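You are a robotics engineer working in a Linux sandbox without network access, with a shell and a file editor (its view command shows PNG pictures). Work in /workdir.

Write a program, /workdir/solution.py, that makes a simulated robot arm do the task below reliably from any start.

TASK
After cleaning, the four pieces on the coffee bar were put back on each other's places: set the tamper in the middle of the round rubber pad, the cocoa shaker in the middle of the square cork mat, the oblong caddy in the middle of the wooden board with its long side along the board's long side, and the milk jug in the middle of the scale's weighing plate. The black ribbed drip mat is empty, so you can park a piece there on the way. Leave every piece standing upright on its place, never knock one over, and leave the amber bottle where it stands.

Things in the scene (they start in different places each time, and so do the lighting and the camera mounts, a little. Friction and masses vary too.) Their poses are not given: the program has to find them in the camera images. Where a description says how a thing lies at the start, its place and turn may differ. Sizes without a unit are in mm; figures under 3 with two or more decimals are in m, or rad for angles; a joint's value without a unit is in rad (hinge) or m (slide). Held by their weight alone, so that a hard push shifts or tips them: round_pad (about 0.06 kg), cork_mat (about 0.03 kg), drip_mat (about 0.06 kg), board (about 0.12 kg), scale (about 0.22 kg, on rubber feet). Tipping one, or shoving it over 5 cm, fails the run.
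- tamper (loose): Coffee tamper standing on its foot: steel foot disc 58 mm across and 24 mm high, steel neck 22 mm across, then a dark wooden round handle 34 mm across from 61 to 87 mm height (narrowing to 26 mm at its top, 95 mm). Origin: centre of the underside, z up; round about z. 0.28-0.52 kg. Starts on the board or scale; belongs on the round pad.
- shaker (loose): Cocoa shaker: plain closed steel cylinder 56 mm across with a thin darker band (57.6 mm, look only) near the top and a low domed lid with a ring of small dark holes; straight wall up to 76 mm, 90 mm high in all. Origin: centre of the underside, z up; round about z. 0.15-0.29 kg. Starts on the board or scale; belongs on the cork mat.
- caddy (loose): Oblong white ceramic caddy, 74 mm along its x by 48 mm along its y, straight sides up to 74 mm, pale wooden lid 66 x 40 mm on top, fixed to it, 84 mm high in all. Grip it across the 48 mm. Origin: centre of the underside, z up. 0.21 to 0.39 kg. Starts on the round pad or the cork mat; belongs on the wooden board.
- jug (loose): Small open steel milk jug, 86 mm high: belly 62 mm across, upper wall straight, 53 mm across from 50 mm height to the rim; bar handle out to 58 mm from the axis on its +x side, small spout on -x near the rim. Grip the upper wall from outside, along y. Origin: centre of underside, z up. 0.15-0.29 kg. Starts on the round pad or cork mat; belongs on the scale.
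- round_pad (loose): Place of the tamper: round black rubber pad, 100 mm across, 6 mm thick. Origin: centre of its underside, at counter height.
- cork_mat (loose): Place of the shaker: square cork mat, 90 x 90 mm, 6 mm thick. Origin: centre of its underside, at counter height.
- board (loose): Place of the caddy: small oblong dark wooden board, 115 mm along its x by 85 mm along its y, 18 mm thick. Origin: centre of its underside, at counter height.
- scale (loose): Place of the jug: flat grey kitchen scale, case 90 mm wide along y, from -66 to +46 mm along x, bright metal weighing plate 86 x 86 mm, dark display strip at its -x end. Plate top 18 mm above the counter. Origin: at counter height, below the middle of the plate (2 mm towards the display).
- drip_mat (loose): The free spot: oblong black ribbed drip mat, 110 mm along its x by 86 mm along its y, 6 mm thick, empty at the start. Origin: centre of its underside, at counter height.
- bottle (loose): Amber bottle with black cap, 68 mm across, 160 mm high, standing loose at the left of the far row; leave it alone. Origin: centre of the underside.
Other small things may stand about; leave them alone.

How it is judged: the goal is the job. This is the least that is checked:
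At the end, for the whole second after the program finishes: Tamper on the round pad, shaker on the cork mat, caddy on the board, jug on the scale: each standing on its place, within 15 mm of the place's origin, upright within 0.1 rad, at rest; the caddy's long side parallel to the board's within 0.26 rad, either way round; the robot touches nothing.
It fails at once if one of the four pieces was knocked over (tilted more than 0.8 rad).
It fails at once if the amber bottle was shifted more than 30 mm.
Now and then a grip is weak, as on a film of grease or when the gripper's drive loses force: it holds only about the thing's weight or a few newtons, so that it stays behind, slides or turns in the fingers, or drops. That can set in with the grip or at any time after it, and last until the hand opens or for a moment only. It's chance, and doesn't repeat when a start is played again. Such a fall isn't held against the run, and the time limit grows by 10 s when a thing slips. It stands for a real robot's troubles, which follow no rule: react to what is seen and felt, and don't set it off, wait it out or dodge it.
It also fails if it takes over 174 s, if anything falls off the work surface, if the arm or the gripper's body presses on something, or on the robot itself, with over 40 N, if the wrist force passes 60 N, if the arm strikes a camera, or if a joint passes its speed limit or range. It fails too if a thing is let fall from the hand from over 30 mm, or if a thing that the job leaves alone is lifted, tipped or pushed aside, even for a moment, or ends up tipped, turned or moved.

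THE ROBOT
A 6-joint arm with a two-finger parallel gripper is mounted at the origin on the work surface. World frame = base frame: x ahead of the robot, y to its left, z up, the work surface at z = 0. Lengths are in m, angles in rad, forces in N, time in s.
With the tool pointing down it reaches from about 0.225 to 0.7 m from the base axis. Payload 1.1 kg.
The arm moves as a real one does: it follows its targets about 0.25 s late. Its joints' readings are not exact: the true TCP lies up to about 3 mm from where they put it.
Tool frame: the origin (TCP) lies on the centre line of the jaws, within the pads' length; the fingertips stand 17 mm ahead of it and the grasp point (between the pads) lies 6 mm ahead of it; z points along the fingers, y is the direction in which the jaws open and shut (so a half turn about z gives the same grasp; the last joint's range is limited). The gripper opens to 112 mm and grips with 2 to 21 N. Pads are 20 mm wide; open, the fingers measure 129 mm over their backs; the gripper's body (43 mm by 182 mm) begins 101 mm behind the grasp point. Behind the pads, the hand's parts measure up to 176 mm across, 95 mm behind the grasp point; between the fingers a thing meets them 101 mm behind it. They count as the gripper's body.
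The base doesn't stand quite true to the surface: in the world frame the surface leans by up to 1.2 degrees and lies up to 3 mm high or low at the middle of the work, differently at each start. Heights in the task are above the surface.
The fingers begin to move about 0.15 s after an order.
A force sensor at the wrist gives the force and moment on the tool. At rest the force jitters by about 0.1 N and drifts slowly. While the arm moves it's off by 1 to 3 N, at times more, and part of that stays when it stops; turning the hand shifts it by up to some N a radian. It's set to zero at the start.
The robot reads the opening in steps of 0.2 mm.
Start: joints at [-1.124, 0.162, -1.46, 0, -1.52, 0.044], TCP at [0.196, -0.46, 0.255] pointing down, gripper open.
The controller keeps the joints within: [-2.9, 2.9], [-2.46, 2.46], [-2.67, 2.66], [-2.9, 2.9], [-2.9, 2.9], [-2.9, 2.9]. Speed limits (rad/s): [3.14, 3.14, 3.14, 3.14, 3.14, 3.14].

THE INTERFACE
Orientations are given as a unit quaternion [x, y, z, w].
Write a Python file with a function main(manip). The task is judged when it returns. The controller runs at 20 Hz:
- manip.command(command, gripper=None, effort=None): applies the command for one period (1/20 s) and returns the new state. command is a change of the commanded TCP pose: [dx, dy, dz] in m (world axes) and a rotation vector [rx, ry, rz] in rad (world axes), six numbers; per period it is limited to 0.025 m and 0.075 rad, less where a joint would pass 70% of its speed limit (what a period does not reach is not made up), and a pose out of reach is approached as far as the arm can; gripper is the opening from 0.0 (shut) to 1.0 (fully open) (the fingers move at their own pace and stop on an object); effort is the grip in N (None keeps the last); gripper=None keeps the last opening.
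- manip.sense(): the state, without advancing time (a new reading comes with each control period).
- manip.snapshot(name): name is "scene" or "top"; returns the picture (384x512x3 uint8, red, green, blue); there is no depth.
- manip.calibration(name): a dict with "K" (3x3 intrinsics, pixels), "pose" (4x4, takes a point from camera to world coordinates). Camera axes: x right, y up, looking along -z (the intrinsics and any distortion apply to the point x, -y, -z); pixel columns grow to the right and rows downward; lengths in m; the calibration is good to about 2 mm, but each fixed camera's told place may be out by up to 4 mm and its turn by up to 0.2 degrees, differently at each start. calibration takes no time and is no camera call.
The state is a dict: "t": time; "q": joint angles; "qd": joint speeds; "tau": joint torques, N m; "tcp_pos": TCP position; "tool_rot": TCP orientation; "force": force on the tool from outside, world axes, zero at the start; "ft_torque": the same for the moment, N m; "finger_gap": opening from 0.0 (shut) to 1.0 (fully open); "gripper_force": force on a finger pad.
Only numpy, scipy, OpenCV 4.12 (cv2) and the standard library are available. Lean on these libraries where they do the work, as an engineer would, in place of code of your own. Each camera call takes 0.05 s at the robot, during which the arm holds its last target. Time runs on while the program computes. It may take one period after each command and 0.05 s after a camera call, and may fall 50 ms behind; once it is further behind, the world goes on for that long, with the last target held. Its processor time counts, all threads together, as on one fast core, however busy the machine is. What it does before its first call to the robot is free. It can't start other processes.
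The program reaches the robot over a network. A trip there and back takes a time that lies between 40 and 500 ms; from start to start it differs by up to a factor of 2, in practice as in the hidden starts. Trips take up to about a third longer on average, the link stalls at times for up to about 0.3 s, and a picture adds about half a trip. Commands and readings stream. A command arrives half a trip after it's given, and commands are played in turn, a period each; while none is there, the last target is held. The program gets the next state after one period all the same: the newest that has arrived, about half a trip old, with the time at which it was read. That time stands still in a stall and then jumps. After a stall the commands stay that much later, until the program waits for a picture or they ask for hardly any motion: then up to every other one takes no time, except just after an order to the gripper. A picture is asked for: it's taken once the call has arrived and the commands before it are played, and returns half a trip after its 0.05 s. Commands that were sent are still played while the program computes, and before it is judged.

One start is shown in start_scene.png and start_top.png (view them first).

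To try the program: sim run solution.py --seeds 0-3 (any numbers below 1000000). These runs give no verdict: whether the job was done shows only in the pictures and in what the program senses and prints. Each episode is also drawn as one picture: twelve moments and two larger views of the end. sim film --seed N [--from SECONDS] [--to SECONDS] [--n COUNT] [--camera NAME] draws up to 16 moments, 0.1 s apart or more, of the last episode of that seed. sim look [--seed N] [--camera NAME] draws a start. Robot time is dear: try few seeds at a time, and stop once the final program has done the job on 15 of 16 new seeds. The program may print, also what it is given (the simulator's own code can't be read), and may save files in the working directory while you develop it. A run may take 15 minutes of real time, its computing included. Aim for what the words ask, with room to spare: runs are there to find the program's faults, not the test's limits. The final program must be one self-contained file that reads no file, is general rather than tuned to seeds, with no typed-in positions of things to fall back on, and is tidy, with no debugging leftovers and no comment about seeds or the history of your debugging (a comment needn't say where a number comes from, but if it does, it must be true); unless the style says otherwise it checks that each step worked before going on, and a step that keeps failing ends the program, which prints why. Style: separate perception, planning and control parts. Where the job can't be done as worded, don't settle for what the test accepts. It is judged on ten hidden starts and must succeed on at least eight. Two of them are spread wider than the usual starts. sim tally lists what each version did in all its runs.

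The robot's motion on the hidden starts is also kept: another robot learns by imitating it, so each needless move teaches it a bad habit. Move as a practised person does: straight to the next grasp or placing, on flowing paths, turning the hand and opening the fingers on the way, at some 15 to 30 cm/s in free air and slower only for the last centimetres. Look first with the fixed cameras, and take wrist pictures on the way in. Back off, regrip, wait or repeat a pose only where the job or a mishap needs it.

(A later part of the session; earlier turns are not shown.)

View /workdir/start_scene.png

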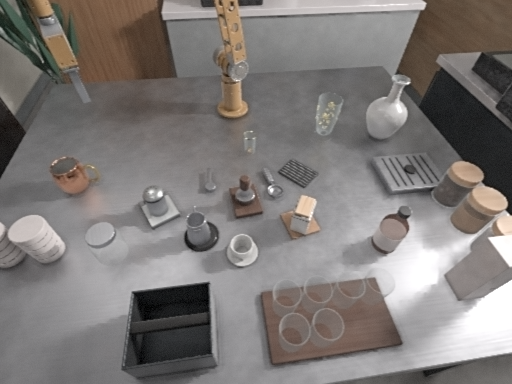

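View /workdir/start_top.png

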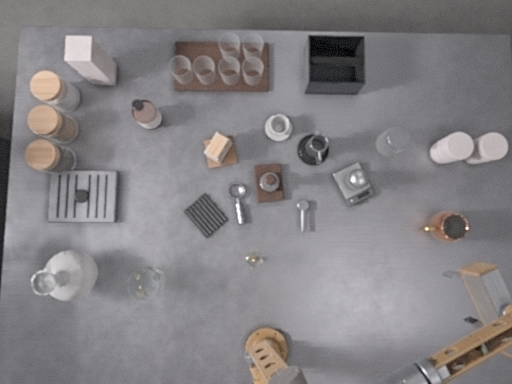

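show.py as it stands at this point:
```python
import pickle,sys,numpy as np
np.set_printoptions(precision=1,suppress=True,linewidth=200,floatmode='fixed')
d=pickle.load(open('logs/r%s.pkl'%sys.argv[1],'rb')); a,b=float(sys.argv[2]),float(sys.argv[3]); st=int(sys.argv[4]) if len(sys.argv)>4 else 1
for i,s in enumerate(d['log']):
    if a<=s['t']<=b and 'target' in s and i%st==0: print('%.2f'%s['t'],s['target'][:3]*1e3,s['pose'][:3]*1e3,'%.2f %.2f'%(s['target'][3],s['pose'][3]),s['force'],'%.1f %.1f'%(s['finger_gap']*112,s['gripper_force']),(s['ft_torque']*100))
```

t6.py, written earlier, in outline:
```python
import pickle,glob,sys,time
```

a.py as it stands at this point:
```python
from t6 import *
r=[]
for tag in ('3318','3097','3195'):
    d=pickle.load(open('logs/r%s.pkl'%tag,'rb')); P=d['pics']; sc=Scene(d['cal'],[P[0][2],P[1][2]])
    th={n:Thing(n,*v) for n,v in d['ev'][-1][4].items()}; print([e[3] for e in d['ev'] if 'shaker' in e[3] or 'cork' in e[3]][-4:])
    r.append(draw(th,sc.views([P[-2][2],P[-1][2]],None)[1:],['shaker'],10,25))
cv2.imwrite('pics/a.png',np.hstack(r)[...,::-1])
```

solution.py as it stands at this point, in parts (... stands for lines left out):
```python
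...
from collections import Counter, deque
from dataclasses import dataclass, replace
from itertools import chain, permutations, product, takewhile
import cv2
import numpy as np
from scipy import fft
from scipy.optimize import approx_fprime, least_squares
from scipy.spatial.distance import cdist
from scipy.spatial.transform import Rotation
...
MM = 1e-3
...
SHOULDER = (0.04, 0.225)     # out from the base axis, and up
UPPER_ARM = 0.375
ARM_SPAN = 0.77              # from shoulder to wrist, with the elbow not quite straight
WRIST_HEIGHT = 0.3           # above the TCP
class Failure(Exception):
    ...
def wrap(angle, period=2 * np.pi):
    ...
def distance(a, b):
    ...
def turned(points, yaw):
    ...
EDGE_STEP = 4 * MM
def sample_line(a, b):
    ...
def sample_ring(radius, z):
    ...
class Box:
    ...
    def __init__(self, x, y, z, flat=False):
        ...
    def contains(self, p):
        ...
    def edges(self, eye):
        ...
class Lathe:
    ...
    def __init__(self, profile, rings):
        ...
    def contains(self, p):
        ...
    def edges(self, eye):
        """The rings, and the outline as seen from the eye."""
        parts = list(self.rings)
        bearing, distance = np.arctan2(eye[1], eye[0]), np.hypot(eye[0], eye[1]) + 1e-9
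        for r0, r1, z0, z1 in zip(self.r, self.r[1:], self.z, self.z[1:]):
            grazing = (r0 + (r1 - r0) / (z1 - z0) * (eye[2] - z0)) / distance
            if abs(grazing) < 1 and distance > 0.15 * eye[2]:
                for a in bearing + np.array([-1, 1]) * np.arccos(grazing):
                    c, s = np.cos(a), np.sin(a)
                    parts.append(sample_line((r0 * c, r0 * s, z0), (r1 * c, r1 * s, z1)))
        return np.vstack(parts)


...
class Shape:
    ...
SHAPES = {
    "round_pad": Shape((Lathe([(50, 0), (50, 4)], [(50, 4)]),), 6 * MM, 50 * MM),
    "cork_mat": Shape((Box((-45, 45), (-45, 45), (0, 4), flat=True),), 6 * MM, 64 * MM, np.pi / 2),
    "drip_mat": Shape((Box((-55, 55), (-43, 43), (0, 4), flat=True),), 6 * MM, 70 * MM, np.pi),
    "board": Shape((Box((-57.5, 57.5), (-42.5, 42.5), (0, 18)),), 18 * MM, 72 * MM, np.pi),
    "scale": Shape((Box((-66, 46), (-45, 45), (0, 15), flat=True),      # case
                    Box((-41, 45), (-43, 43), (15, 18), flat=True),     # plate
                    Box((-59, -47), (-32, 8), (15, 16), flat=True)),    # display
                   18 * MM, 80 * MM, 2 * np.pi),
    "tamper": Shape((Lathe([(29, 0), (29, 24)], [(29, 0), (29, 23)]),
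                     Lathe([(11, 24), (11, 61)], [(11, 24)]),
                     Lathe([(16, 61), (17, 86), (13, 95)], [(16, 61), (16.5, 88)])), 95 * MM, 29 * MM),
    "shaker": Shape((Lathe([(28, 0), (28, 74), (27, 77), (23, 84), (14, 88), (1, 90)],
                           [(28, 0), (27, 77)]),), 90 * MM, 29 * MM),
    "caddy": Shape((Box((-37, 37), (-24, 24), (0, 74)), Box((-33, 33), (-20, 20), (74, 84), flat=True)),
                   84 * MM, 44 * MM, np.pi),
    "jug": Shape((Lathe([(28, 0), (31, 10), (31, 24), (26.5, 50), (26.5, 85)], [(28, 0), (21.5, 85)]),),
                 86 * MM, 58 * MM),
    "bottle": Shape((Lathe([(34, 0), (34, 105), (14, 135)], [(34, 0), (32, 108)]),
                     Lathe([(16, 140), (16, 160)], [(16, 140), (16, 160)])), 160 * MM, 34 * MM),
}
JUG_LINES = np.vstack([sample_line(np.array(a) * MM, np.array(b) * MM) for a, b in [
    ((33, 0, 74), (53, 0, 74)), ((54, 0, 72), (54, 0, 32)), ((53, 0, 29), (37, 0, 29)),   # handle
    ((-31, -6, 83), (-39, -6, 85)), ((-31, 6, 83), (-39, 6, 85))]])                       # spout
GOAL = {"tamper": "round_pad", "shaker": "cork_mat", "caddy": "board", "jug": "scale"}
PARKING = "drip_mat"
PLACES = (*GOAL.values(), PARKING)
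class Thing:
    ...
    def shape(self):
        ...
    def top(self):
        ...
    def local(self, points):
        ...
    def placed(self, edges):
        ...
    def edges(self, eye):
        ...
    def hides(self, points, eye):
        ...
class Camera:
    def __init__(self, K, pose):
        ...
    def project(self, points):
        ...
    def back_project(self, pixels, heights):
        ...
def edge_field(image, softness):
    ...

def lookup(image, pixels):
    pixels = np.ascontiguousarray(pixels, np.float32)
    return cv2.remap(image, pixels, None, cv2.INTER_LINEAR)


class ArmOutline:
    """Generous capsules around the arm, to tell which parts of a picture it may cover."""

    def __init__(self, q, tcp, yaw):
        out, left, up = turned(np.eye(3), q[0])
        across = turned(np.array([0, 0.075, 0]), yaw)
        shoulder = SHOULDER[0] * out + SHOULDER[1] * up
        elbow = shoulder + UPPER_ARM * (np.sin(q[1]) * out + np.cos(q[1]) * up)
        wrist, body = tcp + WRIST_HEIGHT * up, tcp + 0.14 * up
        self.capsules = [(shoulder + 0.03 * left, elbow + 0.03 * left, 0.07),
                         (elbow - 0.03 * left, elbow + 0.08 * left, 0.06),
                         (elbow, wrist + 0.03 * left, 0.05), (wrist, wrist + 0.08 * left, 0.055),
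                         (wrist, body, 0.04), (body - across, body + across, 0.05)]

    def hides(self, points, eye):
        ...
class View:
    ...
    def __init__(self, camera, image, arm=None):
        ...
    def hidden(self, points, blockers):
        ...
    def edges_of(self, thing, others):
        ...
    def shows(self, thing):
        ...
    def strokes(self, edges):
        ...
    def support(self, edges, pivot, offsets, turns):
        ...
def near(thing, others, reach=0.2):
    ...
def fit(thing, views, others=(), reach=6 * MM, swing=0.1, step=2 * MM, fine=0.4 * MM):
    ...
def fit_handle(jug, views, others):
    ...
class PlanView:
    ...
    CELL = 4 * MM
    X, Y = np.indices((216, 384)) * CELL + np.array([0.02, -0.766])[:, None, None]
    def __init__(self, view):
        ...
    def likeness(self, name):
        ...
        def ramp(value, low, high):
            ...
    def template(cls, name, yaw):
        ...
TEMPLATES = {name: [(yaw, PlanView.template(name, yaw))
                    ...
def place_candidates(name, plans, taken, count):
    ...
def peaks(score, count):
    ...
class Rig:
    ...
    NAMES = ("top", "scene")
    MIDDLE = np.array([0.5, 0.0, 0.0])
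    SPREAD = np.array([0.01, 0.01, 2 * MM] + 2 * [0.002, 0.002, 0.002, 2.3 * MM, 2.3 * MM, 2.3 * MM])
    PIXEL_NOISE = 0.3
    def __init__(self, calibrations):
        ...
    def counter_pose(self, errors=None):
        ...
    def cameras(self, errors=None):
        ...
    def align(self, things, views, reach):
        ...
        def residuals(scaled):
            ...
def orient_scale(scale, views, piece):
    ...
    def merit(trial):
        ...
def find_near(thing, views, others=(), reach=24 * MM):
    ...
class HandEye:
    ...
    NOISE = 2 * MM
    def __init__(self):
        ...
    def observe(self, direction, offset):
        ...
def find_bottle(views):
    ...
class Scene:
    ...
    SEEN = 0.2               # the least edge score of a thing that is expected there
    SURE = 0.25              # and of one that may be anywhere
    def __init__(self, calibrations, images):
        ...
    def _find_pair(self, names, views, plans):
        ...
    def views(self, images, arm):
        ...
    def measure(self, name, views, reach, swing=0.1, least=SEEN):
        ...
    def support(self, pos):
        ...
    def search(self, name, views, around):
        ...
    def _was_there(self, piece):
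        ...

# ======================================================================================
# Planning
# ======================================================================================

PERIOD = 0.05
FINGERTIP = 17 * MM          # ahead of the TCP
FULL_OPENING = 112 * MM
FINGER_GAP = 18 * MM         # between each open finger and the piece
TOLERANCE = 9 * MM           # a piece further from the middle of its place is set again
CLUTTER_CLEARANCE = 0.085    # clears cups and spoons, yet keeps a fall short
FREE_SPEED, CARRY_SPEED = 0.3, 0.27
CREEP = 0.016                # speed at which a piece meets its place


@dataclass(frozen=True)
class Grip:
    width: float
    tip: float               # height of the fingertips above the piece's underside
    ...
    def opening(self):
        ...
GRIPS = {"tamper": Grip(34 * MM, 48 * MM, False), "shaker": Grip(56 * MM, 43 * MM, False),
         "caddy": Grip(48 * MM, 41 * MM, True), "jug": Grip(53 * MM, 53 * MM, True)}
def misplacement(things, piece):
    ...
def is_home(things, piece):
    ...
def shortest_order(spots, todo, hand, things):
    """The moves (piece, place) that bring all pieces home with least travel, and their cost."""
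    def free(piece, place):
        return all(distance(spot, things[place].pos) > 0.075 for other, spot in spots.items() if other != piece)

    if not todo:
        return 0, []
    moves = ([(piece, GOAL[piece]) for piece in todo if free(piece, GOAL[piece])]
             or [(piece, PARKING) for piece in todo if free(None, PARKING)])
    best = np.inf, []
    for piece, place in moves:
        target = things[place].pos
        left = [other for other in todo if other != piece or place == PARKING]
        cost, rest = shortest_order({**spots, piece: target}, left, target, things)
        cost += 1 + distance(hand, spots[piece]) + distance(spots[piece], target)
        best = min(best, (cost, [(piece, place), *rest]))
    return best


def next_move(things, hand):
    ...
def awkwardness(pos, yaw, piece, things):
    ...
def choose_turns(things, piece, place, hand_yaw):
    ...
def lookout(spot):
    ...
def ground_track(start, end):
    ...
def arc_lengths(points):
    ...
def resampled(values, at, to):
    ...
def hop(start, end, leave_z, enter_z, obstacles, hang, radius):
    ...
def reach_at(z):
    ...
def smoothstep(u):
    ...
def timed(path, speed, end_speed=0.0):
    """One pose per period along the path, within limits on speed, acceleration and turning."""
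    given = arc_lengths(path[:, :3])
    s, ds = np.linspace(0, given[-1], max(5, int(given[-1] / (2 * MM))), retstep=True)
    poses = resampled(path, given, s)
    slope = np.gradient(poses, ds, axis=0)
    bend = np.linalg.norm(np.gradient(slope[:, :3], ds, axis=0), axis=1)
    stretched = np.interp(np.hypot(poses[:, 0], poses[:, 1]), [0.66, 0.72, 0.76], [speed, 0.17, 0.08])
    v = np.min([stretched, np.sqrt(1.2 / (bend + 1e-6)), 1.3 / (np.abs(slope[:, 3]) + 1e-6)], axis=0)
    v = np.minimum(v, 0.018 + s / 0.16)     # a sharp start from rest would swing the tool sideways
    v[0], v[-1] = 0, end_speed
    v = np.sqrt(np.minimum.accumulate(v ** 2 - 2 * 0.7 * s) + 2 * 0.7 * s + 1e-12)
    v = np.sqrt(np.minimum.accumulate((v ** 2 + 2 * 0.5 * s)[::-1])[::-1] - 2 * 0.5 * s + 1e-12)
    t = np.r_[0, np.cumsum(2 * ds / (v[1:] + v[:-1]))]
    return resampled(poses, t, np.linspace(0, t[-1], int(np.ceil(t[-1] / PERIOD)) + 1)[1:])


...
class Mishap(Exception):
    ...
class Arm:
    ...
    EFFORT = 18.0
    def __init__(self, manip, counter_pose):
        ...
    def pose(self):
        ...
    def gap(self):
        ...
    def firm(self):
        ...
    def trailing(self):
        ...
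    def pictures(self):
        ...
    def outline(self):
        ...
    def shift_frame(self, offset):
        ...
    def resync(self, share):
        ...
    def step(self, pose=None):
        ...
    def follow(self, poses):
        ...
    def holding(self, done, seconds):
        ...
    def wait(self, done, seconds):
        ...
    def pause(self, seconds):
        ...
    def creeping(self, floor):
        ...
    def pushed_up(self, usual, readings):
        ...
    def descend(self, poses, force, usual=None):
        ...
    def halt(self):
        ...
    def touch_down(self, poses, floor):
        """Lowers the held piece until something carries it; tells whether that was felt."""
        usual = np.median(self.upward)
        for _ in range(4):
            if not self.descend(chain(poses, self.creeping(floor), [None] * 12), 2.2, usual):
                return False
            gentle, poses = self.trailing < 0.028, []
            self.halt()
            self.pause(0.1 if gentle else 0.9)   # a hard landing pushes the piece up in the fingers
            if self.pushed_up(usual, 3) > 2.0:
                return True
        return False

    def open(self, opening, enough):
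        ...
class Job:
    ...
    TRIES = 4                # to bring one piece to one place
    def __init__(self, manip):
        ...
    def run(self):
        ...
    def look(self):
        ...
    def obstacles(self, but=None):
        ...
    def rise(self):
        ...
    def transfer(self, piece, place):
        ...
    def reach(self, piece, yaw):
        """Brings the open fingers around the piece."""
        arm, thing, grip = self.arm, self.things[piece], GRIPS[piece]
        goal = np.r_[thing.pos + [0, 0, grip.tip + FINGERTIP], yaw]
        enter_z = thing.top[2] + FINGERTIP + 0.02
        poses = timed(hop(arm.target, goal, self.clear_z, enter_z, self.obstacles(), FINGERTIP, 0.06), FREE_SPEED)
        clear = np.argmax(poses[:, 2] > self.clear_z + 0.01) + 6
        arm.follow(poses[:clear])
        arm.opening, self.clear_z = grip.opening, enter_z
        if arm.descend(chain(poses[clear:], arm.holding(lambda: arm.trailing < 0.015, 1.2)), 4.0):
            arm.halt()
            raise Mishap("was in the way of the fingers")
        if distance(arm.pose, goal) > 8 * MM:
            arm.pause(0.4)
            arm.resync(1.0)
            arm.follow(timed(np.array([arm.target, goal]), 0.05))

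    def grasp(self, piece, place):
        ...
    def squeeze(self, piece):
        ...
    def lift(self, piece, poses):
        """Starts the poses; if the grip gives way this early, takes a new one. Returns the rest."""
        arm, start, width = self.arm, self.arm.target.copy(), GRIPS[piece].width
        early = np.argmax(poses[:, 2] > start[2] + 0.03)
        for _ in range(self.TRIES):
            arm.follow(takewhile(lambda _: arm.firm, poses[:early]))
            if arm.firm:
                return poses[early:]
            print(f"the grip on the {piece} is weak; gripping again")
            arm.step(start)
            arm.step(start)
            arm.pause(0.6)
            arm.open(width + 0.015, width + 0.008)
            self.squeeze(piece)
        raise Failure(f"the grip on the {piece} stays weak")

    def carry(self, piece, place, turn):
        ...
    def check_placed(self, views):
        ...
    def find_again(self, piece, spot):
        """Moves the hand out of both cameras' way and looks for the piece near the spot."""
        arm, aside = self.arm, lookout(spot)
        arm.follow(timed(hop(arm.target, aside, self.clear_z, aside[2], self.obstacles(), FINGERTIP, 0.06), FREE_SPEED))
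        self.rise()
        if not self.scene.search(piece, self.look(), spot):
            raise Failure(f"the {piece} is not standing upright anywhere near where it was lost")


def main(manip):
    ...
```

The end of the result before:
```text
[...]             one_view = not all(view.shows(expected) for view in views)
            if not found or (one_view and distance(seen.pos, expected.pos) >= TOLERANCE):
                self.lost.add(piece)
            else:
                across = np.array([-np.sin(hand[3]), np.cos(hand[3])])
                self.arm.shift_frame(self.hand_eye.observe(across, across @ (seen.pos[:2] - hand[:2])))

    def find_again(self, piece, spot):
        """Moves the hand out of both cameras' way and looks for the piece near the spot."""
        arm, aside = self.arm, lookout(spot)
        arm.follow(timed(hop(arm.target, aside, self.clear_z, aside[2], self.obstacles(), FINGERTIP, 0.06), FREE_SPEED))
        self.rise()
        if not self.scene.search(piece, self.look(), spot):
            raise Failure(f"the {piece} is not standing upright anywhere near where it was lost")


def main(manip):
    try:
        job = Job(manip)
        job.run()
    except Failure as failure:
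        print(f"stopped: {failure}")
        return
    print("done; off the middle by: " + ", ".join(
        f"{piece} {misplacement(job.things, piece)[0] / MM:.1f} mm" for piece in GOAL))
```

```bash
cd /workdir; python3 - <<'E'
s=open('solution.py').read()
def rep(a,b):
    global s
    assert s.count(a)==1,(a,s.count(a)); s=s.replace(a,b)
rep("or [(piece, PARKING) for piece in todo if free(None, PARKING)])","or [(piece, PARKING) for piece in todo\n                 if free(piece, PARKING) and distance(spots[piece], things[PARKING].pos) > 0.02])")
rep("bearing, distance = np.arctan2(eye[1], eye[0]),","bearing, away = np.arctan2(eye[1], eye[0]),")
rep("(eye[2] - z0)) / distance","(eye[2] - z0)) / away"); rep("and distance > 0.15","and away > 0.15")
rep("""    v = np.sqrt(np.minimum.accumulate(v ** 2 - 2 * 0.7 * s) + 2 * 0.7 * s + 1e-12)
    v = np.sqrt(np.minimum.accumulate((v ** 2 + 2 * 0.5 * s)[::-1])[::-1] - 2 * 0.5 * s + 1e-12)
""","""    gained, shed = 2 * SPEEDING_UP * s, 2 * SLOWING_DOWN * s
    v = np.sqrt(np.minimum.accumulate(v ** 2 - gained) + gained + 1e-12)
    v = np.sqrt(np.minimum.accumulate((v ** 2 + shed)[::-1])[::-1] - shed + 1e-12)
""")
rep("np.sqrt(1.2 / (bend + 1e-6)), 1.3 / (np.abs","np.sqrt(CORNERING / (bend + 1e-6)), TURN_RATE / (np.abs")
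rep("CREEP = 0.016 ","SPEEDING_UP, SLOWING_DOWN, CORNERING = 0.7, 0.5, 1.2    # accelerations\nTURN_RATE = 1.3\nCREEP = 0.016 ")
rep("        arm.follow(timed(hop(arm.target, aside, self.clear_z, aside[2], self.obstacles(), FINGERTIP, 0.06), FREE_SPEED))\n","        path = hop(arm.target, aside, self.clear_z, aside[2], self.obstacles(), FINGERTIP, HAND_RADIUS)\n        arm.follow(timed(path, FREE_SPEED))\n")
rep("        poses = timed(hop(arm.target, goal, self.clear_z, enter_z, self.obstacles(), FINGERTIP, 0.06), FREE_SPEED)\n        clear = np.argmax(poses[:, 2] > self.clear_z + 0.01) + 6\n","        path = hop(arm.target, goal, self.clear_z, enter_z, self.obstacles(), FINGERTIP, HAND_RADIUS)\n        poses = timed(path, FREE_SPEED)\n        clear = np.argmax(poses[:, 2] > self.clear_z + 0.01) + 6     # the tool lags some six periods\n")
rep("FULL_OPENING = 112 * MM\n","FULL_OPENING = 112 * MM\nHAND_RADIUS = 60 * MM        # of the open fingers\n")
rep("            arm.step(start)\n            arm.step(start)\n","            arm.follow([start, start])\n")
open('solution.py','w').write(s)
E
sed -n 328,752p solution.py; cat > inj.py <<'E'
_c=Job.carry
def carry(self,piece,place,turn):
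    k=sum(self.tries.values()); T=self.things; keep=T[place]
    if k==1: T[place]=replace(keep,pos=keep.pos+[0,-0.105,-0.006])
    if k in (2,3): T[place]=replace(keep,pos=keep.pos-[0,0,0.028])
    _c(self,piece,place,turn); T[place]=keep; T[piece]=replace(T[piece],pos=keep.top); self.clear_z=T[piece].top[2]+0.025
Job.carry=carry
E
cat solution.py inj.py wrap.py > dev.py; sim run dev.py --seeds 0 > out.txt; grep -v "measure .*\(_pad\|_mat\|board\|scale\) True" out.txt; sim tally | tail -2
```

```text
        match = np.maximum(-(seen * np.exp(-2j * np.angle(along))).real, 0) - 0.05
        score += (match * np.abs(along) * usable).reshape(len(yaws), -1).sum(axis=1)
    return replace(jug, yaw=yaws[score.argmax()])


class PlanView:
    """A picture laid onto the counter: edges, and colour relative to the counter around."""
    CELL = 4 * MM
    X, Y = np.indices((216, 384)) * CELL + np.array([0.02, -0.766])[:, None, None]

    def __init__(self, view):
        ground = np.dstack([self.X, self.Y, np.full_like(self.X, 0.01)])
        pixels = np.ascontiguousarray(view.camera.project(ground))
        image = cv2.remap(view.image, pixels, None, cv2.INTER_LINEAR, borderMode=cv2.BORDER_REPLICATE)
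        counter = cv2.resize(cv2.medianBlur(image[::3, ::3].copy(), 21), image.shape[1::-1])
        ratio = np.log((image + 4.0) / (counter + 4.0)).astype(np.float32)
        self.light, self.warmth = ratio.mean(axis=2), ratio[..., 0] - ratio[..., 2]
        edges = cv2.GaussianBlur(edge_field(image, 0.05), (0, 0), 0.6)
        self.edge_spectrum = fft.rfft2(edges.transpose(2, 0, 1))

    def likeness(self, name):
        """How much each cell has the colour of the named place, from 0 to 1."""
        def ramp(value, low, high):
            return np.clip((value - low) / (high - low), 0, 1)
        warm, light = ramp(self.warmth, 0.06, 0.2), cv2.blur(self.light, (3, 3))
        return {"round_pad": (1 - warm) * ramp(-self.light, 0.2, 0.7),
                "drip_mat": (1 - warm) * ramp(-light, 0.1, 0.4),
                "cork_mat": warm * ramp(self.light, -0.6, -0.3),
                "board": warm * ramp(-self.light, 0.05, 0.3),
                "scale": (1 - warm) * ramp(light, -0.6, -0.25)}[name]

    @classmethod
    def template(cls, name, yaw):
        """Spectra of a place's outline and of the part of its face that a piece leaves free."""
        thing = Thing(name, np.zeros(3), yaw)
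        edges = thing.edges(np.array([0, 0, 1.0]))
        edges = edges[edges[:, 2] > 0.6 * thing.shape.height]
        outline = np.zeros(cls.X.shape, complex)
        cells = np.rint(edges[:, :2] / cls.CELL).astype(int)
        np.add.at(outline, tuple(cells.T), -(edges[:, 4] + 1j * edges[:, 3]) ** 2 / len(edges))
        cells = np.mgrid[-22:23, -22:23].reshape(2, -1).T
        points = np.c_[cells * cls.CELL, np.full(len(cells), 2 * MM)]
        free = thing.shape.solids[0].contains(thing.local(points))
        if name != PARKING:
            free &= np.hypot(points[:, 0], points[:, 1]) > 35 * MM
        face = np.zeros(cls.X.shape)
        face[tuple(cells[free].T)] = 1 / free.sum()
        return fft.rfft2(np.float32([outline.real, outline.imag, face])).conj()


TEMPLATES = {name: [(yaw, PlanView.template(name, yaw))
                    for yaw in np.arange(0, max(SHAPES[name].period - 0.01, 0.01), np.pi / 18)]
             for name in PLACES}


def place_candidates(name, plans, taken, count):
    """The likeliest poses of a place anywhere within the arm's reach, away from those taken."""
    colour = fft.rfft2(np.mean([plan.likeness(name) for plan in plans], axis=0))
    maps = []
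    for _, spectra in TEMPLATES[name]:
        outline = sum(cv2.dilate(fft.irfft2((plan.edge_spectrum * spectra[:2]).sum(axis=0)), None)
                      for plan in plans) / len(plans)
        maps.append(outline * fft.irfft2(colour * spectra[2]))
    radius = np.hypot(PlanView.X, PlanView.Y)
    score = np.max(maps, axis=0) * ((radius > 0.2) & (radius < 0.79) & (PlanView.X > 0.1))
    for other in taken:
        score[np.hypot(PlanView.X - other.pos[0], PlanView.Y - other.pos[1]) < 0.08] = 0
    return [Thing(name, np.array([PlanView.X[cell], PlanView.Y[cell], 0]),
                  TEMPLATES[name][np.argmax([m[cell] for m in maps])][0], value)
            for cell, value in peaks(score, count)]


def peaks(score, count):
    """The highest separate cells of a map over the plan view, with their values."""
    score = score.copy()
    for _ in range(count):
        row, column = np.unravel_index(score.argmax(), score.shape)
        yield (row, column), score[row, column]
        score[max(row - 11, 0):row + 12, max(column - 11, 0):column + 12] = 0


class Rig:
    """The two fixed cameras and the counter's lean, adjusted so that both pictures agree."""
    NAMES = ("top", "scene")
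    MIDDLE = np.array([0.5, 0.0, 0.0])
    SPREAD = np.array([0.01, 0.01, 2 * MM] + 2 * [0.002, 0.002, 0.002, 2.3 * MM, 2.3 * MM, 2.3 * MM])
    PIXEL_NOISE = 0.3

    def __init__(self, calibrations):
        self.told = calibrations
        self.errors = np.zeros(len(self.SPREAD))

    def counter_pose(self, errors=None):
        """Takes a point from the counter's frame to the robot's."""
        errors = self.errors if errors is None else errors
        pose = np.eye(4)
        pose[:3, :3] = Rotation.from_rotvec([*errors[:2], 0]).as_matrix()
        pose[:3, 3] = self.MIDDLE - pose[:3, :3] @ self.MIDDLE + [0, 0, errors[2]]
        return pose

    def cameras(self, errors=None):
        errors = self.errors if errors is None else errors
        to_counter, cameras = np.linalg.inv(self.counter_pose(errors)), []
        for told, error in zip(self.told, errors[3:].reshape(2, 6)):
            pose = np.array(told["pose"], float)
            pose[:3, :3] = Rotation.from_rotvec(error[:3]).as_matrix() @ pose[:3, :3]
            pose[:3, 3] += error[3:]
            cameras.append(Camera(told["K"], to_counter @ pose))
        return cameras

    def align(self, things, views, reach):
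        """Fits each thing in each view alone, then removes the views' disagreement."""
        points, pixels = [], []
        for thing in things:
            rise = [0, 0, np.mean(thing.edges(views[0].camera.eye)[:, 2] - thing.pos[2])]
            seen = [fit(thing, [view], things, reach, swing=0.04).pos + rise for view in views]
            points.append(seen[0])
            pixels.append([view.camera.project(p) for view, p in zip(views, seen)])
        heights, pixels = np.array(points)[:, 2], np.array(pixels)

        def residuals(scaled):
            top, scene = self.cameras(scaled * self.SPREAD)
            misses = scene.project(top.back_project(pixels[:, 0], heights)) - pixels[:, 1]
            misses = misses.ravel() / (np.sqrt(2) * self.PIXEL_NOISE)
            return np.r_[misses / (1 + misses ** 2 / 2) ** 0.25, scaled]

        start = self.errors / self.SPREAD
        solved = least_squares(residuals, start, lambda x: approx_fprime(x, residuals, 0.02), ftol=1e-4)
        self.errors = solved.x * self.SPREAD
        for view, camera in zip(views, self.cameras()):
            view.camera = camera


def orient_scale(scale, views, piece):
    """The scale's plate is square: the dark display tells which way the case points."""
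    display = np.array([[x, y, 15] for x in (-55, -51) for y in range(-28, 5, 4)]) * MM
    plate = np.array([[x, y, 18] for x in (-33, 2, 37) for y in (-35, 35)]) * MM

    def merit(trial):
        darkness = [0]
        for view in views:
            dark, light = (turned(points, trial.yaw) + trial.pos for points in (display, plate))
            if view.hidden(dark, [piece]).mean() < 0.5:
                dark, light = (np.median(lookup(view.image, view.camera.project(points)[None]))
                               for points in (dark, light))
                darkness.append(min(1 - dark / (light + 1), 0.6))
        return trial.score + 0.3 * max(darkness)

    return max((fit(replace(scale, yaw=scale.yaw + k * np.pi / 2), views, [piece], 8 * MM, 0.12, fine=2 * MM)
                for k in range(4)), key=merit)


def find_near(thing, views, others=(), reach=24 * MM):
    """Looks for a piece within reach of the given spot, in any turn."""
    coarse = fit(thing, views, others, reach, thing.shape.period / 2, step=3.5 * MM, fine=3.5 * MM)
    return fit(coarse, views, others, 4 * MM, 0.07)


class HandEye:
    """A Kalman filter for the offset between where the cameras see the hand and where the arm puts it."""
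    NOISE = 2 * MM

    def __init__(self):
        self.offset, self.covariance = np.zeros(2), np.eye(2) * (3.5 * MM) ** 2

    def observe(self, direction, offset):
        """Takes in the offset measured along one direction; returns the change of the estimate."""
        surprise = offset - direction @ self.offset
        if abs(surprise) > 14 * MM:
            return np.zeros(2)
        gain = self.covariance @ direction / (direction @ self.covariance @ direction + self.NOISE ** 2)
        self.covariance -= np.outer(gain, direction @ self.covariance) - np.eye(2) * MM ** 2
        self.offset += gain * surprise
        return gain * surprise


def find_bottle(views):
    """Searches the far left quarter of the arm's reach, tile by tile."""
    tiles = [(x, y, 0) for x, y in product(np.arange(0.05, 0.85, 0.1), repeat=2)
             if 0.5 < np.hypot(x, y) < 0.93 and x > 0.4]
    found = [fit(Thing("bottle", np.array(tile)), views, reach=0.052, step=4 * MM, fine=4 * MM) for tile in tiles]
    return max(found, key=lambda thing: thing.score)


class Scene:
    """What stands where: found at the start, and kept up to date from later pictures."""
    SEEN = 0.2               # the least edge score of a thing that is expected there
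    SURE = 0.25              # and of one that may be anywhere

    def __init__(self, calibrations, images):
        self.rig = Rig(calibrations)
        views = [View(camera, image) for camera, image in zip(self.rig.cameras(), images)]
        plans = [PlanView(view) for view in views]
        self.things = {}
        for name in ("board", PARKING, "round_pad"):
            best = place_candidates(name, plans, self.things.values(), 1)[0]
            self.things[name] = fit(best, views[:1], reach=10 * MM, fine=MM)
        self.rig.align(list(self.things.values()), views, 24 * MM)
        self.things[PARKING] = fit(self.things[PARKING], views, reach=8 * MM)
        self._find_pair(("round_pad", "cork_mat"), views, plans)
        self._find_pair(("board", "scale"), views, plans)
        self.rig.align(list(self.things.values()), views, 5 * MM)
        self.things["bottle"] = find_bottle(views)
        for name, thing in self.things.items():
            self.things[name] = fit(thing, views, self.things.values(), 4 * MM, 0.05)
        self.things["jug"] = fit_handle(self.things["jug"], views, self.things.values())
        self.first_views = views
        missing = [name for name in (*PLACES, *GOAL) if self.things[name].score < self.SEEN]
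        if missing:
            raise Failure(f"cannot find in the pictures: {', '.join(missing)}")

    def _find_pair(self, names, views, plans):
        """Finds two places, and which of the two pieces that belong elsewhere stands on which."""
        pieces, standing = [piece for piece, goal in GOAL.items() if goal not in names], []
        for name in names:
            taken = [thing for thing in self.things.values() if thing.name != name]
            candidates, options = place_candidates(name, plans, taken, 6), []
            for place in (c for c in candidates if c.score > 0.5 * candidates[0].score):
                place = fit(place, views, reach=10 * MM, fine=2 * MM)
                found = {piece: find_near(Thing(piece, place.top), views) for piece in pieces}
                best = max(found.values(), key=lambda thing: thing.score)
                place = orient_scale(place, views, best) if name == "scale" else place
                place = fit(place, views, [best])
                options.append((place.score * best.score, place, found))
            _, self.things[name], found = max(options, key=lambda option: option[0])
            standing.append(found)
        order = max(permutations(pieces), key=lambda o: sum(f[p].score for f, p in zip(standing, o)))
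        self.things.update({piece: found[piece] for found, piece in zip(standing, order)})

    def views(self, images, arm):
        return [View(camera, image, arm) for camera, image in zip(self.rig.cameras(), images)]

    def measure(self, name, views, reach, swing=0.1, least=SEEN):
        """Measures a thing again: True if found, False if it is not there, None if out of sight."""
        views = [view for view in views if view.shows(self.things[name])]
        if not views:
            return None
        found = fit(self.things[name], views, self.things.values(), reach, swing, fine=MM)
        if found.score >= least:
            self.things[name] = found
        return bool(found.score >= least)

    def support(self, pos):
        """The height of whatever a piece at this spot stands on."""
        return max([place.shape.height for place in map(self.things.get, PLACES)
                    if place.shape.solids[0].contains(place.local(np.array([*pos[:2], 2 * MM])))], default=0)

    def search(self, name, views, around):
        """Looks for a piece that was lost near the given spot; tells whether it stands there."""
        others = [thing for thing in self.things.values() if thing.name != name]
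        starts = [np.array([around[0] + dx, around[1] + dy, 0]) for dx, dy in product((-0.08, 0, 0.08), repeat=2)]
        starts += [self.things[p].top for p in PLACES if distance(self.things[p].pos, around) < 0.2]
        found = []
        for start in starts:
            piece = find_near(Thing(name, start), views, others, 42 * MM)
            piece = replace(piece, pos=np.array([*piece.pos[:2], self.support(piece.pos)]))
            piece = find_near(piece, views, others, 10 * MM)
            if (piece.score >= self.SURE and all(view.shows(piece) for view in views)
                    and all(distance(piece.pos, o.pos) > 45 * MM for o in others if o.name not in PLACES)
                    and not self._was_there(piece)):
                found.append(piece)
        if found:
            best = max(found, key=lambda thing: thing.score)
            self.things[name] = fit_handle(best, views, others) if name == "jug" else best
        return bool(found)

    def _was_there(self, piece):
        """Whether these edges were on the bare counter from the start, and so belong to clutter."""
        return piece.pos[2] == 0 and fit(piece, self.first_views, reach=2 * MM, swing=0).score > 0.7 * piece.score


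# ======================================================================================
# Planning
# ======================================================================================

PERIOD = 0.05
FINGERTIP = 17 * MM          # ahead of the TCP
FULL_OPENING = 112 * MM
HAND_RADIUS = 60 * MM        # of the open fingers
FINGER_GAP = 18 * MM         # between each open finger and the piece
TOLERANCE = 9 * MM           # a piece further from the middle of its place is set again
CLUTTER_CLEARANCE = 0.085    # clears cups and spoons, yet keeps a fall short
FREE_SPEED, CARRY_SPEED = 0.3, 0.27
SPEEDING_UP, SLOWING_DOWN, CORNERING = 0.7, 0.5, 1.2    # accelerations
TURN_RATE = 1.3
CREEP = 0.016                # speed at which a piece meets its place


@dataclass(frozen=True)
class Grip:
    width: float
    tip: float               # height of the fingertips above the piece's underside
    aligned: bool            # whether the jaws must shut along the piece's y

    @property
    def opening(self):
        return self.width + 2 * FINGER_GAP


GRIPS = {"tamper": Grip(34 * MM, 48 * MM, False), "shaker": Grip(56 * MM, 43 * MM, False),
         "caddy": Grip(48 * MM, 41 * MM, True), "jug": Grip(53 * MM, 53 * MM, True)}


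def misplacement(things, piece):
    """How far a piece is from the middle of its place, and from the turn it should have."""
    thing, place = things[piece], things[GOAL[piece]]
    return distance(thing.pos, place.pos), abs(wrap(thing.yaw - place.yaw, np.pi)) * (piece == "caddy")


def is_home(things, piece):
    offset, twist = misplacement(things, piece)
    return offset < TOLERANCE and twist < 0.14


def shortest_order(spots, todo, hand, things):
    """The moves (piece, place) that bring all pieces home with least travel, and their cost."""
    def free(piece, place):
        return all(distance(spot, things[place].pos) > 0.075 for other, spot in spots.items() if other != piece)

    if not todo:
        return 0, []
    moves = ([(piece, GOAL[piece]) for piece in todo if free(piece, GOAL[piece])]
             or [(piece, PARKING) for piece in todo
                 if free(piece, PARKING) and distance(spots[piece], things[PARKING].pos) > 0.02])
    best = np.inf, []
    for piece, place in moves:
        target = things[place].pos
        left = [other for other in todo if other != piece or place == PARKING]
        cost, rest = shortest_order({**spots, piece: target}, left, target, things)
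        cost += 1 + distance(hand, spots[piece]) + distance(spots[piece], target)
        best = min(best, (cost, [(piece, place), *rest]))
    return best


def next_move(things, hand):
    """The next (piece, place), or None when every piece is home."""
    todo = [piece for piece in GOAL if not is_home(things, piece)]
    _, order = shortest_order({piece: things[piece].pos for piece in GOAL}, todo, hand, things)
    if todo and not order:
        raise Failure("no free place is left to move a piece to")
    return order[0] if order else None


def awkwardness(pos, yaw, piece, things):
    """Cost of a hand pose: the last joint's range, and room for the fingers and the hand's body."""
    wrist = abs(yaw - np.arctan2(pos[1], pos[0]))
    cost = 0.25 * wrist ** 2 if wrist < 2.5 else np.inf
    for other in things.values():
        if other.name not in (piece, *PLACES):
            x, y, _ = np.abs(turned(other.pos - pos, -yaw))
            half_x, half_y = (0.022, 0.091) if other.name == "bottle" else (0.01, GRIPS[piece].opening / 2 + 0.009)
            room = np.hypot(max(x - half_x, 0), max(y - half_y, 0)) - other.shape.radius
            cost += 150 * max(0.025 - room, 0)
    return cost


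def choose_turns(things, piece, place, hand_yaw):
    """The hand's turn for the grasp, and how much further it turns until the piece is set down."""
    thing, target = things[piece], things[place]
    any_turn, half_turns = np.arange(-4, 4, 0.1), np.pi * np.arange(-4, 5)
    picks = thing.yaw + half_turns if GRIPS[piece].aligned else any_turn
    drops = target.yaw + half_turns if (piece, place) == ("caddy", "board") else np.r_[any_turn, picks]
    cost = (np.array([[awkwardness(thing.pos, a, piece, things) + 0.3 * abs(a - hand_yaw)] for a in picks])
            + [awkwardness(target.pos, b, piece, things) for b in drops] + 0.5 * np.abs(drops - picks[:, None]))
    i, j = np.unravel_index(cost.argmin(), cost.shape)
    return picks[i], drops[j] - picks[i]


def lookout(spot):
    """A pose from which the arm hides nothing near the spot from either camera."""
    bearing = np.arctan2(spot[1], spot[0])
    bearing -= np.copysign(0.6, bearing)
    return np.array([0.45 * np.cos(bearing), 0.45 * np.sin(bearing), 0.18, bearing])


def ground_track(start, end):
    """A straight line, bowed outward as far as needed to keep away from the robot's base."""
    u = np.linspace(0, 1, 200)[:, None]
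    line = start[:2] + u * (end[:2] - start[:2])
    radius = np.linalg.norm(line, axis=1)
    keep_out = min(0.41, radius[0], radius[-1])
    outward = 4 * u * (1 - u) * line / radius[:, None]
    return line + outward * max(0, np.max((keep_out - radius[1:-1]) / (4 * u * (1 - u))[1:-1, 0]))


def arc_lengths(points):
    return np.r_[0, np.cumsum(np.linalg.norm(np.diff(points, axis=0), axis=1) + 1e-9)]


def resampled(values, at, to):
    return np.column_stack([np.interp(to, at, column) for column in values.T])


def hop(start, end, leave_z, enter_z, obstacles, hang, radius):
    """A path of TCP poses (x, y, z, yaw): up to leave_z, over the obstacles, down from enter_z.

    Whatever is moved reaches `hang` below the TCP and `radius` to the side.
    """
    track = ground_track(start, end)
    along = arc_lengths(track)
    tops = [o.top[2] + 0.035 for o in obstacles
            if np.linalg.norm(track - o.pos[:2], axis=1).min() < radius + o.shape.radius + 0.02]
    floor = hang + max([CLUTTER_CLEARANCE, *tops]) if along[-1] > 0.03 else 0
    first_z, last_z = max(floor, leave_z + 0.022, start[2]), max(floor, enter_z + 0.022)
    leave_z, corner = max(leave_z, start[2]), min(0.06, along[-1] / 2)
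    u = np.linspace(0, 1, 30)[:, None]
    rise = np.c_[corner * u ** 2, first_z - (first_z - leave_z) * (1 - u) ** 2]
    fall = np.c_[along[-1] - corner * (1 - u) ** 2, last_z - (last_z - enter_z) * u ** 2]
    cruise = np.c_[corner + (along[-1] - 2 * corner) * u, first_z + (last_z - first_z) * smoothstep(u)]
    side = np.vstack([rise, cruise, fall])
    progress = arc_lengths(side)
    yaw = start[3] + (end[3] - start[3]) * smoothstep(progress / progress[-1])
    xy = resampled(track, along, side[:, 0])
    xy *= np.minimum(1, reach_at(side[:, 1]) / np.linalg.norm(xy, axis=1))[:, None]
    return np.vstack([start, np.c_[xy, side[:, 1], yaw], end])


def reach_at(z):
    """How far from the base axis the downward-pointing TCP can be at this height."""
    return SHOULDER[0] + np.sqrt(ARM_SPAN ** 2 - (z + WRIST_HEIGHT - SHOULDER[1]) ** 2)


def smoothstep(u):
    return u * u * (3 - 2 * u)

seed 0: ran (20.97 s, 2.02 s of it while the program computed)
  peaks (forces smoothed over 0.04 s; joint_speed as a share of its limit): {'wrist_N': 24.31, 'joint_speed': 0.32}
  printed:
      1.4 __init__ boar 0.55 drip 0.59 roun 0.66 cork 0.36 jug 0.55 cadd 0.47 scal 0.51 shak 0.59 tamp 0.40 bott 0.37
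      4.8 grasp caddy->drip_mat gap 48.2 F 17.9 f [-0.4 -0.6 -1.3] bias [0. 0.]
      9.6 carry dz -6.0 dxy [  -3.  -106.6]
     12.7 measure    caddy False [1, 1] d [0. 0.] yaw 0.00 sc 0.00
     12.8 grasp shaker->cork_mat gap 55.9 F 18.3 f [-0.7  1.4  0.7] bias [0. 0.]
     15.7 carry dz -1.2 dxy [-0.1 -1.5]
     19.6 search caddy False [388.6 345.    6. ] sc 0.00
    stopped: the caddy is not standing upright anywhere near where it was lost
    log 6588
seed 0 drawn, picture: /workdir/pics/film_82_0.png
1 run
version 10, dev.py: 1 runs, on seeds 0; peak wrist force 24 N, highest fall 0 mm, largest shift of a thing to be left alone 0 mm
The program as it stands hasn't run.
```

```bash
cd /workdir; python3 show.py 6588 14.2 15.9 2 | cut -c1-110; cat > a.py <<'E'
from t6 import *
d=pickle.load(open('logs/r6588.pkl','rb')); P=d['pics']; sc=Scene(d['cal'],[P[0][2],P[1][2]]); s=d['log'][-1]
sc.things.update({n:Thing(n,*v) for n,v in d['ev'][-1][4].items()})
arm=ArmOutline(s['q'],s['pose'][:3],s['pose'][3]); views=sc.views([P[-2][2],P[-1][2]],arm)
p=find_near(Thing('caddy',np.array([.386,.24,0])),views); print(p,[v.shows(p) for v in views],sc._was_there(p),fit(p,sc.first_views,reach=2*MM,swing=0).score)
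out=[]
for v in views:
    uv=np.indices((384,512))[::-1].reshape(2,-1).T; h=arm.hides(v.camera.back_project(uv,0),v.camera.eye).reshape(384,512)
    im=v.image.copy(); im[h,1]=np.minimum(im[h,1].astype(int)+40,255); out.append(cv2.resize(im,None,fx=1.6,fy=1.6))
cv2.imwrite('pics/a.png',np.hstack(out)[...,::-1])
E
python3 a.py
```

View /workdir/pics/a.png

```text
14.29 [ 472.0 -251.6  137.9] [ 461.1 -156.8  149.6] 0.00 0.00 [-0.4  0.7 -2.2] 55.9 18.0 [ 0.6  1.7 -0.2]
14.38 [ 474.0 -267.9  123.3] [ 464.1 -180.6  148.5] 0.00 0.00 [-0.4 -1.4 -2.5] 55.9 18.0 [0.5 3.2 0.3]
14.50 [ 475.1 -276.4  100.6] [ 468.1 -211.0  145.9] 0.00 0.00 [-0.3  0.8 -1.5] 55.9 18.0 [-1.6  4.6  1.9]
14.58 [ 475.2 -277.8   79.1] [ 471.4 -231.7  141.0] 0.00 0.00 [ 0.1 -0.1 -3.3] 55.9 18.0 [-1.4  3.2 -1.2]
14.68 [ 475.2 -277.8   62.6] [ 472.5 -252.0  131.2] 0.00 -0.00 [-1.1 -1.4 -2.4] 55.9 18.0 [-13.9   7.4  -0.1]
14.78 [ 475.2 -277.8   51.0] [ 473.6 -266.6  113.6] 0.00 -0.01 [-0.9 -0.5 -2.1] 55.9 18.0 [-4.2  4.0  0.4]
14.88 [ 475.2 -277.8   44.6] [ 475.8 -274.9   97.3] 0.00 -0.01 [-1.3 -1.5 -3.6] 55.9 18.0 [-5.2  2.8  0.3]
14.99 [ 475.2 -277.8   43.0] [ 476.5 -279.3   79.5] 0.00 -0.01 [-1.2 -0.4 -3.0] 55.9 18.0 [-0.9  3.1  0.2]
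15.09 [ 475.2 -277.8   43.0] [ 476.2 -280.4   65.7] 0.00 -0.01 [-1.5  0.5 -2.7] 55.9 18.0 [-1.2  2.0  0.0]
15.19 [ 475.2 -277.8   41.4] [ 477.1 -280.9   64.9] 0.00 -0.00 [-6.1  3.5 20.2] 55.9 18.0 [ 83.4 111.5   1.4]
15.28 [ 475.2 -277.8   64.9] [ 480.3 -282.5   64.9] 0.00 0.00 [-5.4  2.4 23.9] 55.9 18.1 [ 97.1 101.4   0.6]
15.39 [ 475.2 -277.8   64.9] [ 481.7 -283.2   64.8] 0.00 0.00 [-5.6  2.1 23.2] 55.9 18.1 [ 99.0 102.3   3.5]
15.47 [ 475.2 -277.8   64.9] [ 481.6 -283.2   65.0] 0.00 0.00 [-2.1 -0.1 13.3] 55.9 18.0 [31.6 33.5  5.4]
15.59 [ 475.2 -277.8   64.9] [ 481.3 -283.2   65.1] 0.00 0.00 [ 0.9 -2.1  4.7] 55.9 18.0 [-32.2 -27.3   0.6]
15.68 [ 475.2 -277.8   64.9] [ 476.9 -280.6   63.7] 0.00 0.00 [ 0.3 -0.2 -1.5] 60.4 0.0 [-0.2  1.2 -0.8]
15.77 [ 475.2 -277.8   65.7] [ 476.2 -279.5   63.6] 0.00 0.00 [-0.4 -0.3 -0.5] 70.5 0.0 [-2.0  0.6  0.7]
15.88 [ 475.2 -277.8   67.6] [ 476.3 -277.3   63.5] 0.00 0.00 [-0.3  0.0 -0.5] 85.9 0.0 [-0.9  1.8  0.9]
Thing(name='caddy', pos=array([0.39, 0.24, 0.  ]), yaw=np.float64(0.6163636363636366), score=np.float64(0.4084054919155696)) [np.False_, np.True_] False 0.014304444640991286
```

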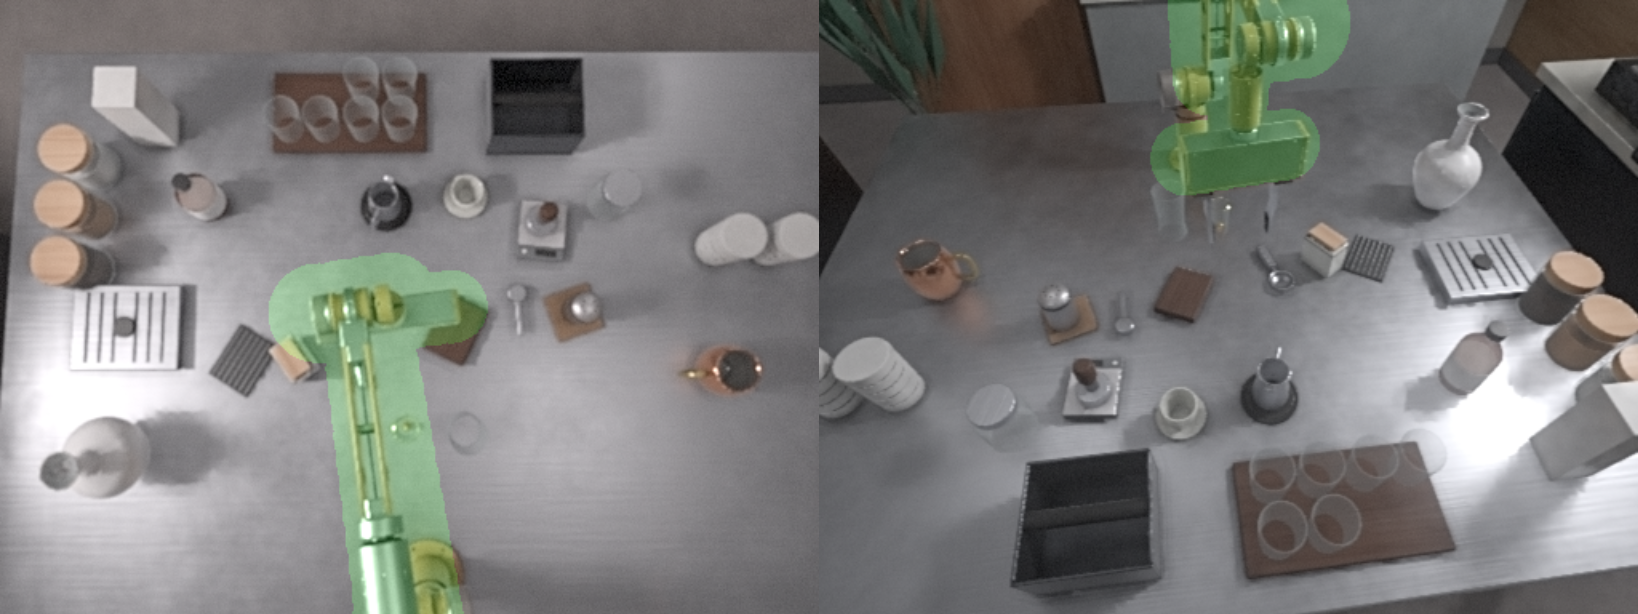

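```bash
cd /workdir; python3 - <<'E'
s=open('solution.py').read()
def rep(a,b):
    global s
    assert s.count(a)==1,(a,s.count(a)); s=s.replace(a,b)
rep("(elbow, wrist + 0.03 * left, 0.05), (wrist, wrist + 0.08 * left, 0.055),","(elbow + 0.02 * left, wrist + 0.03 * left, 0.04), (wrist, wrist + 0.06 * left, 0.04),")
rep("(wrist, body, 0.04), (body - across, body + across, 0.05)]","(wrist, body, 0.035), (body - across, body + across, 0.045)]")
rep('"""Generous capsules','"""Capsules')
rep("np.copysign(0.6, bearing)","np.copysign(0.8, bearing)")
rep("0.45 * np.sin(bearing), 0.18,","0.45 * np.sin(bearing), 0.21,")
rep('"""A pose from which the arm hides nothing near the spot from either camera."""','"""A pose that keeps the arm out of both cameras\' view of the spot."""')
rep("self.trailing < 0.028, []","self.trailing < 0.018, []")
rep("    SPREAD = np.array([0.01","    # Expected errors: the counter's lean and height, then each camera's turn and place.\n    SPREAD = np.array([0.01")
rep('''"""Searches the far left quarter of the arm's reach, tile by tile."""''','''"""Searches the far left part of the counter, tile by tile."""''')
open('solution.py','w').write(s)
E
cat solution.py inj.py wrap.py > dev.py; sim run dev.py --seeds 0 > out.txt; grep -v "measure .*\(_pad\|_mat\|board\|scale\) True" out.txt; sim tally | tail -2
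```

```text
seed 0: ran (54.63 s, 1.87 s of it while the program computed)
  peaks (forces smoothed over 0.04 s; joint_speed as a share of its limit): {'wrist_N': 24.86, 'joint_speed': 0.32}
  printed:
      1.1 __init__ boar 0.55 drip 0.59 roun 0.66 cork 0.36 jug 0.55 cadd 0.47 scal 0.51 shak 0.59 tamp 0.40 bott 0.37
      4.6 grasp caddy->drip_mat gap 48.2 F 17.9 f [-0.4 -0.4 -0.9] bias [0. 0.]
      9.3 carry dz -4.3 dxy [  -1.  -105.3]
     12.4 measure    caddy False [1, 1] d [0. 0.] yaw 0.00 sc 0.00
     12.6 grasp shaker->cork_mat gap 55.9 F 18.0 f [-0.7 -0.2  0.3] bias [0. 0.]
     16.3 carry dz -0.9 dxy [-4.1  4.5]
     20.1 search caddy True [391.  243.6   0. ] sc 0.41
     22.9 measure    shaker True [1, 1] d [-0.8  2. ] yaw 0.00 sc 0.43
     23.0 grasp caddy->board gap 48.2 F 17.9 f [-0.7 -0.6  0.5] bias [0.  2.5]
     27.2 carry dz -0.9 dxy [-4.8  0.1]
     30.5 measure    caddy True [1, 1] d [-1.2 -0.8] yaw 0.00 sc 0.57
     30.5 grasp tamper->drip_mat gap 33.1 F 18.0 f [0.2 1.9 2.5] bias [-1.5  1.6]
     35.8 carry dz 0.4 dxy [-2.5 -0.4]
     39.3 measure    tamper True [1, 0] d [4.  2.8] yaw 0.00 sc 0.56
     39.3 grasp jug->scale gap 55.9 F 18.0 f [ 0.1  1.5 -0.2] bias [-1.8  2.7]
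     43.1 carry dz -0.8 dxy [-0.7 -0.3]
     47.3 measure    jug True [1, 1] d [-1.2 -2. ] yaw 0.00 sc 0.49
     47.5 grasp tamper->round_pad gap 33.1 F 18.0 f [-0.6  0.3  0.1] bias [-2.5  1.9]
     51.7 carry dz 0.4 dxy [-0.5 -0.9]
     53.3 measure    tamper True [0, 1] d [-1.2 -2. ] yaw 0.00 sc 0.45
    done; off the middle by: tamper 2.3 mm, shaker 2.2 mm, caddy 1.4 mm, jug 2.3 mm
    log 6588
seed 0 drawn, picture: /workdir/pics/film_83_0.png
1 run
version 11, dev.py: 1 runs, on seeds 0; peak wrist force 25 N, highest fall 0 mm, largest shift of a thing to be left alone 0 mm
The program as it stands hasn't run.
```

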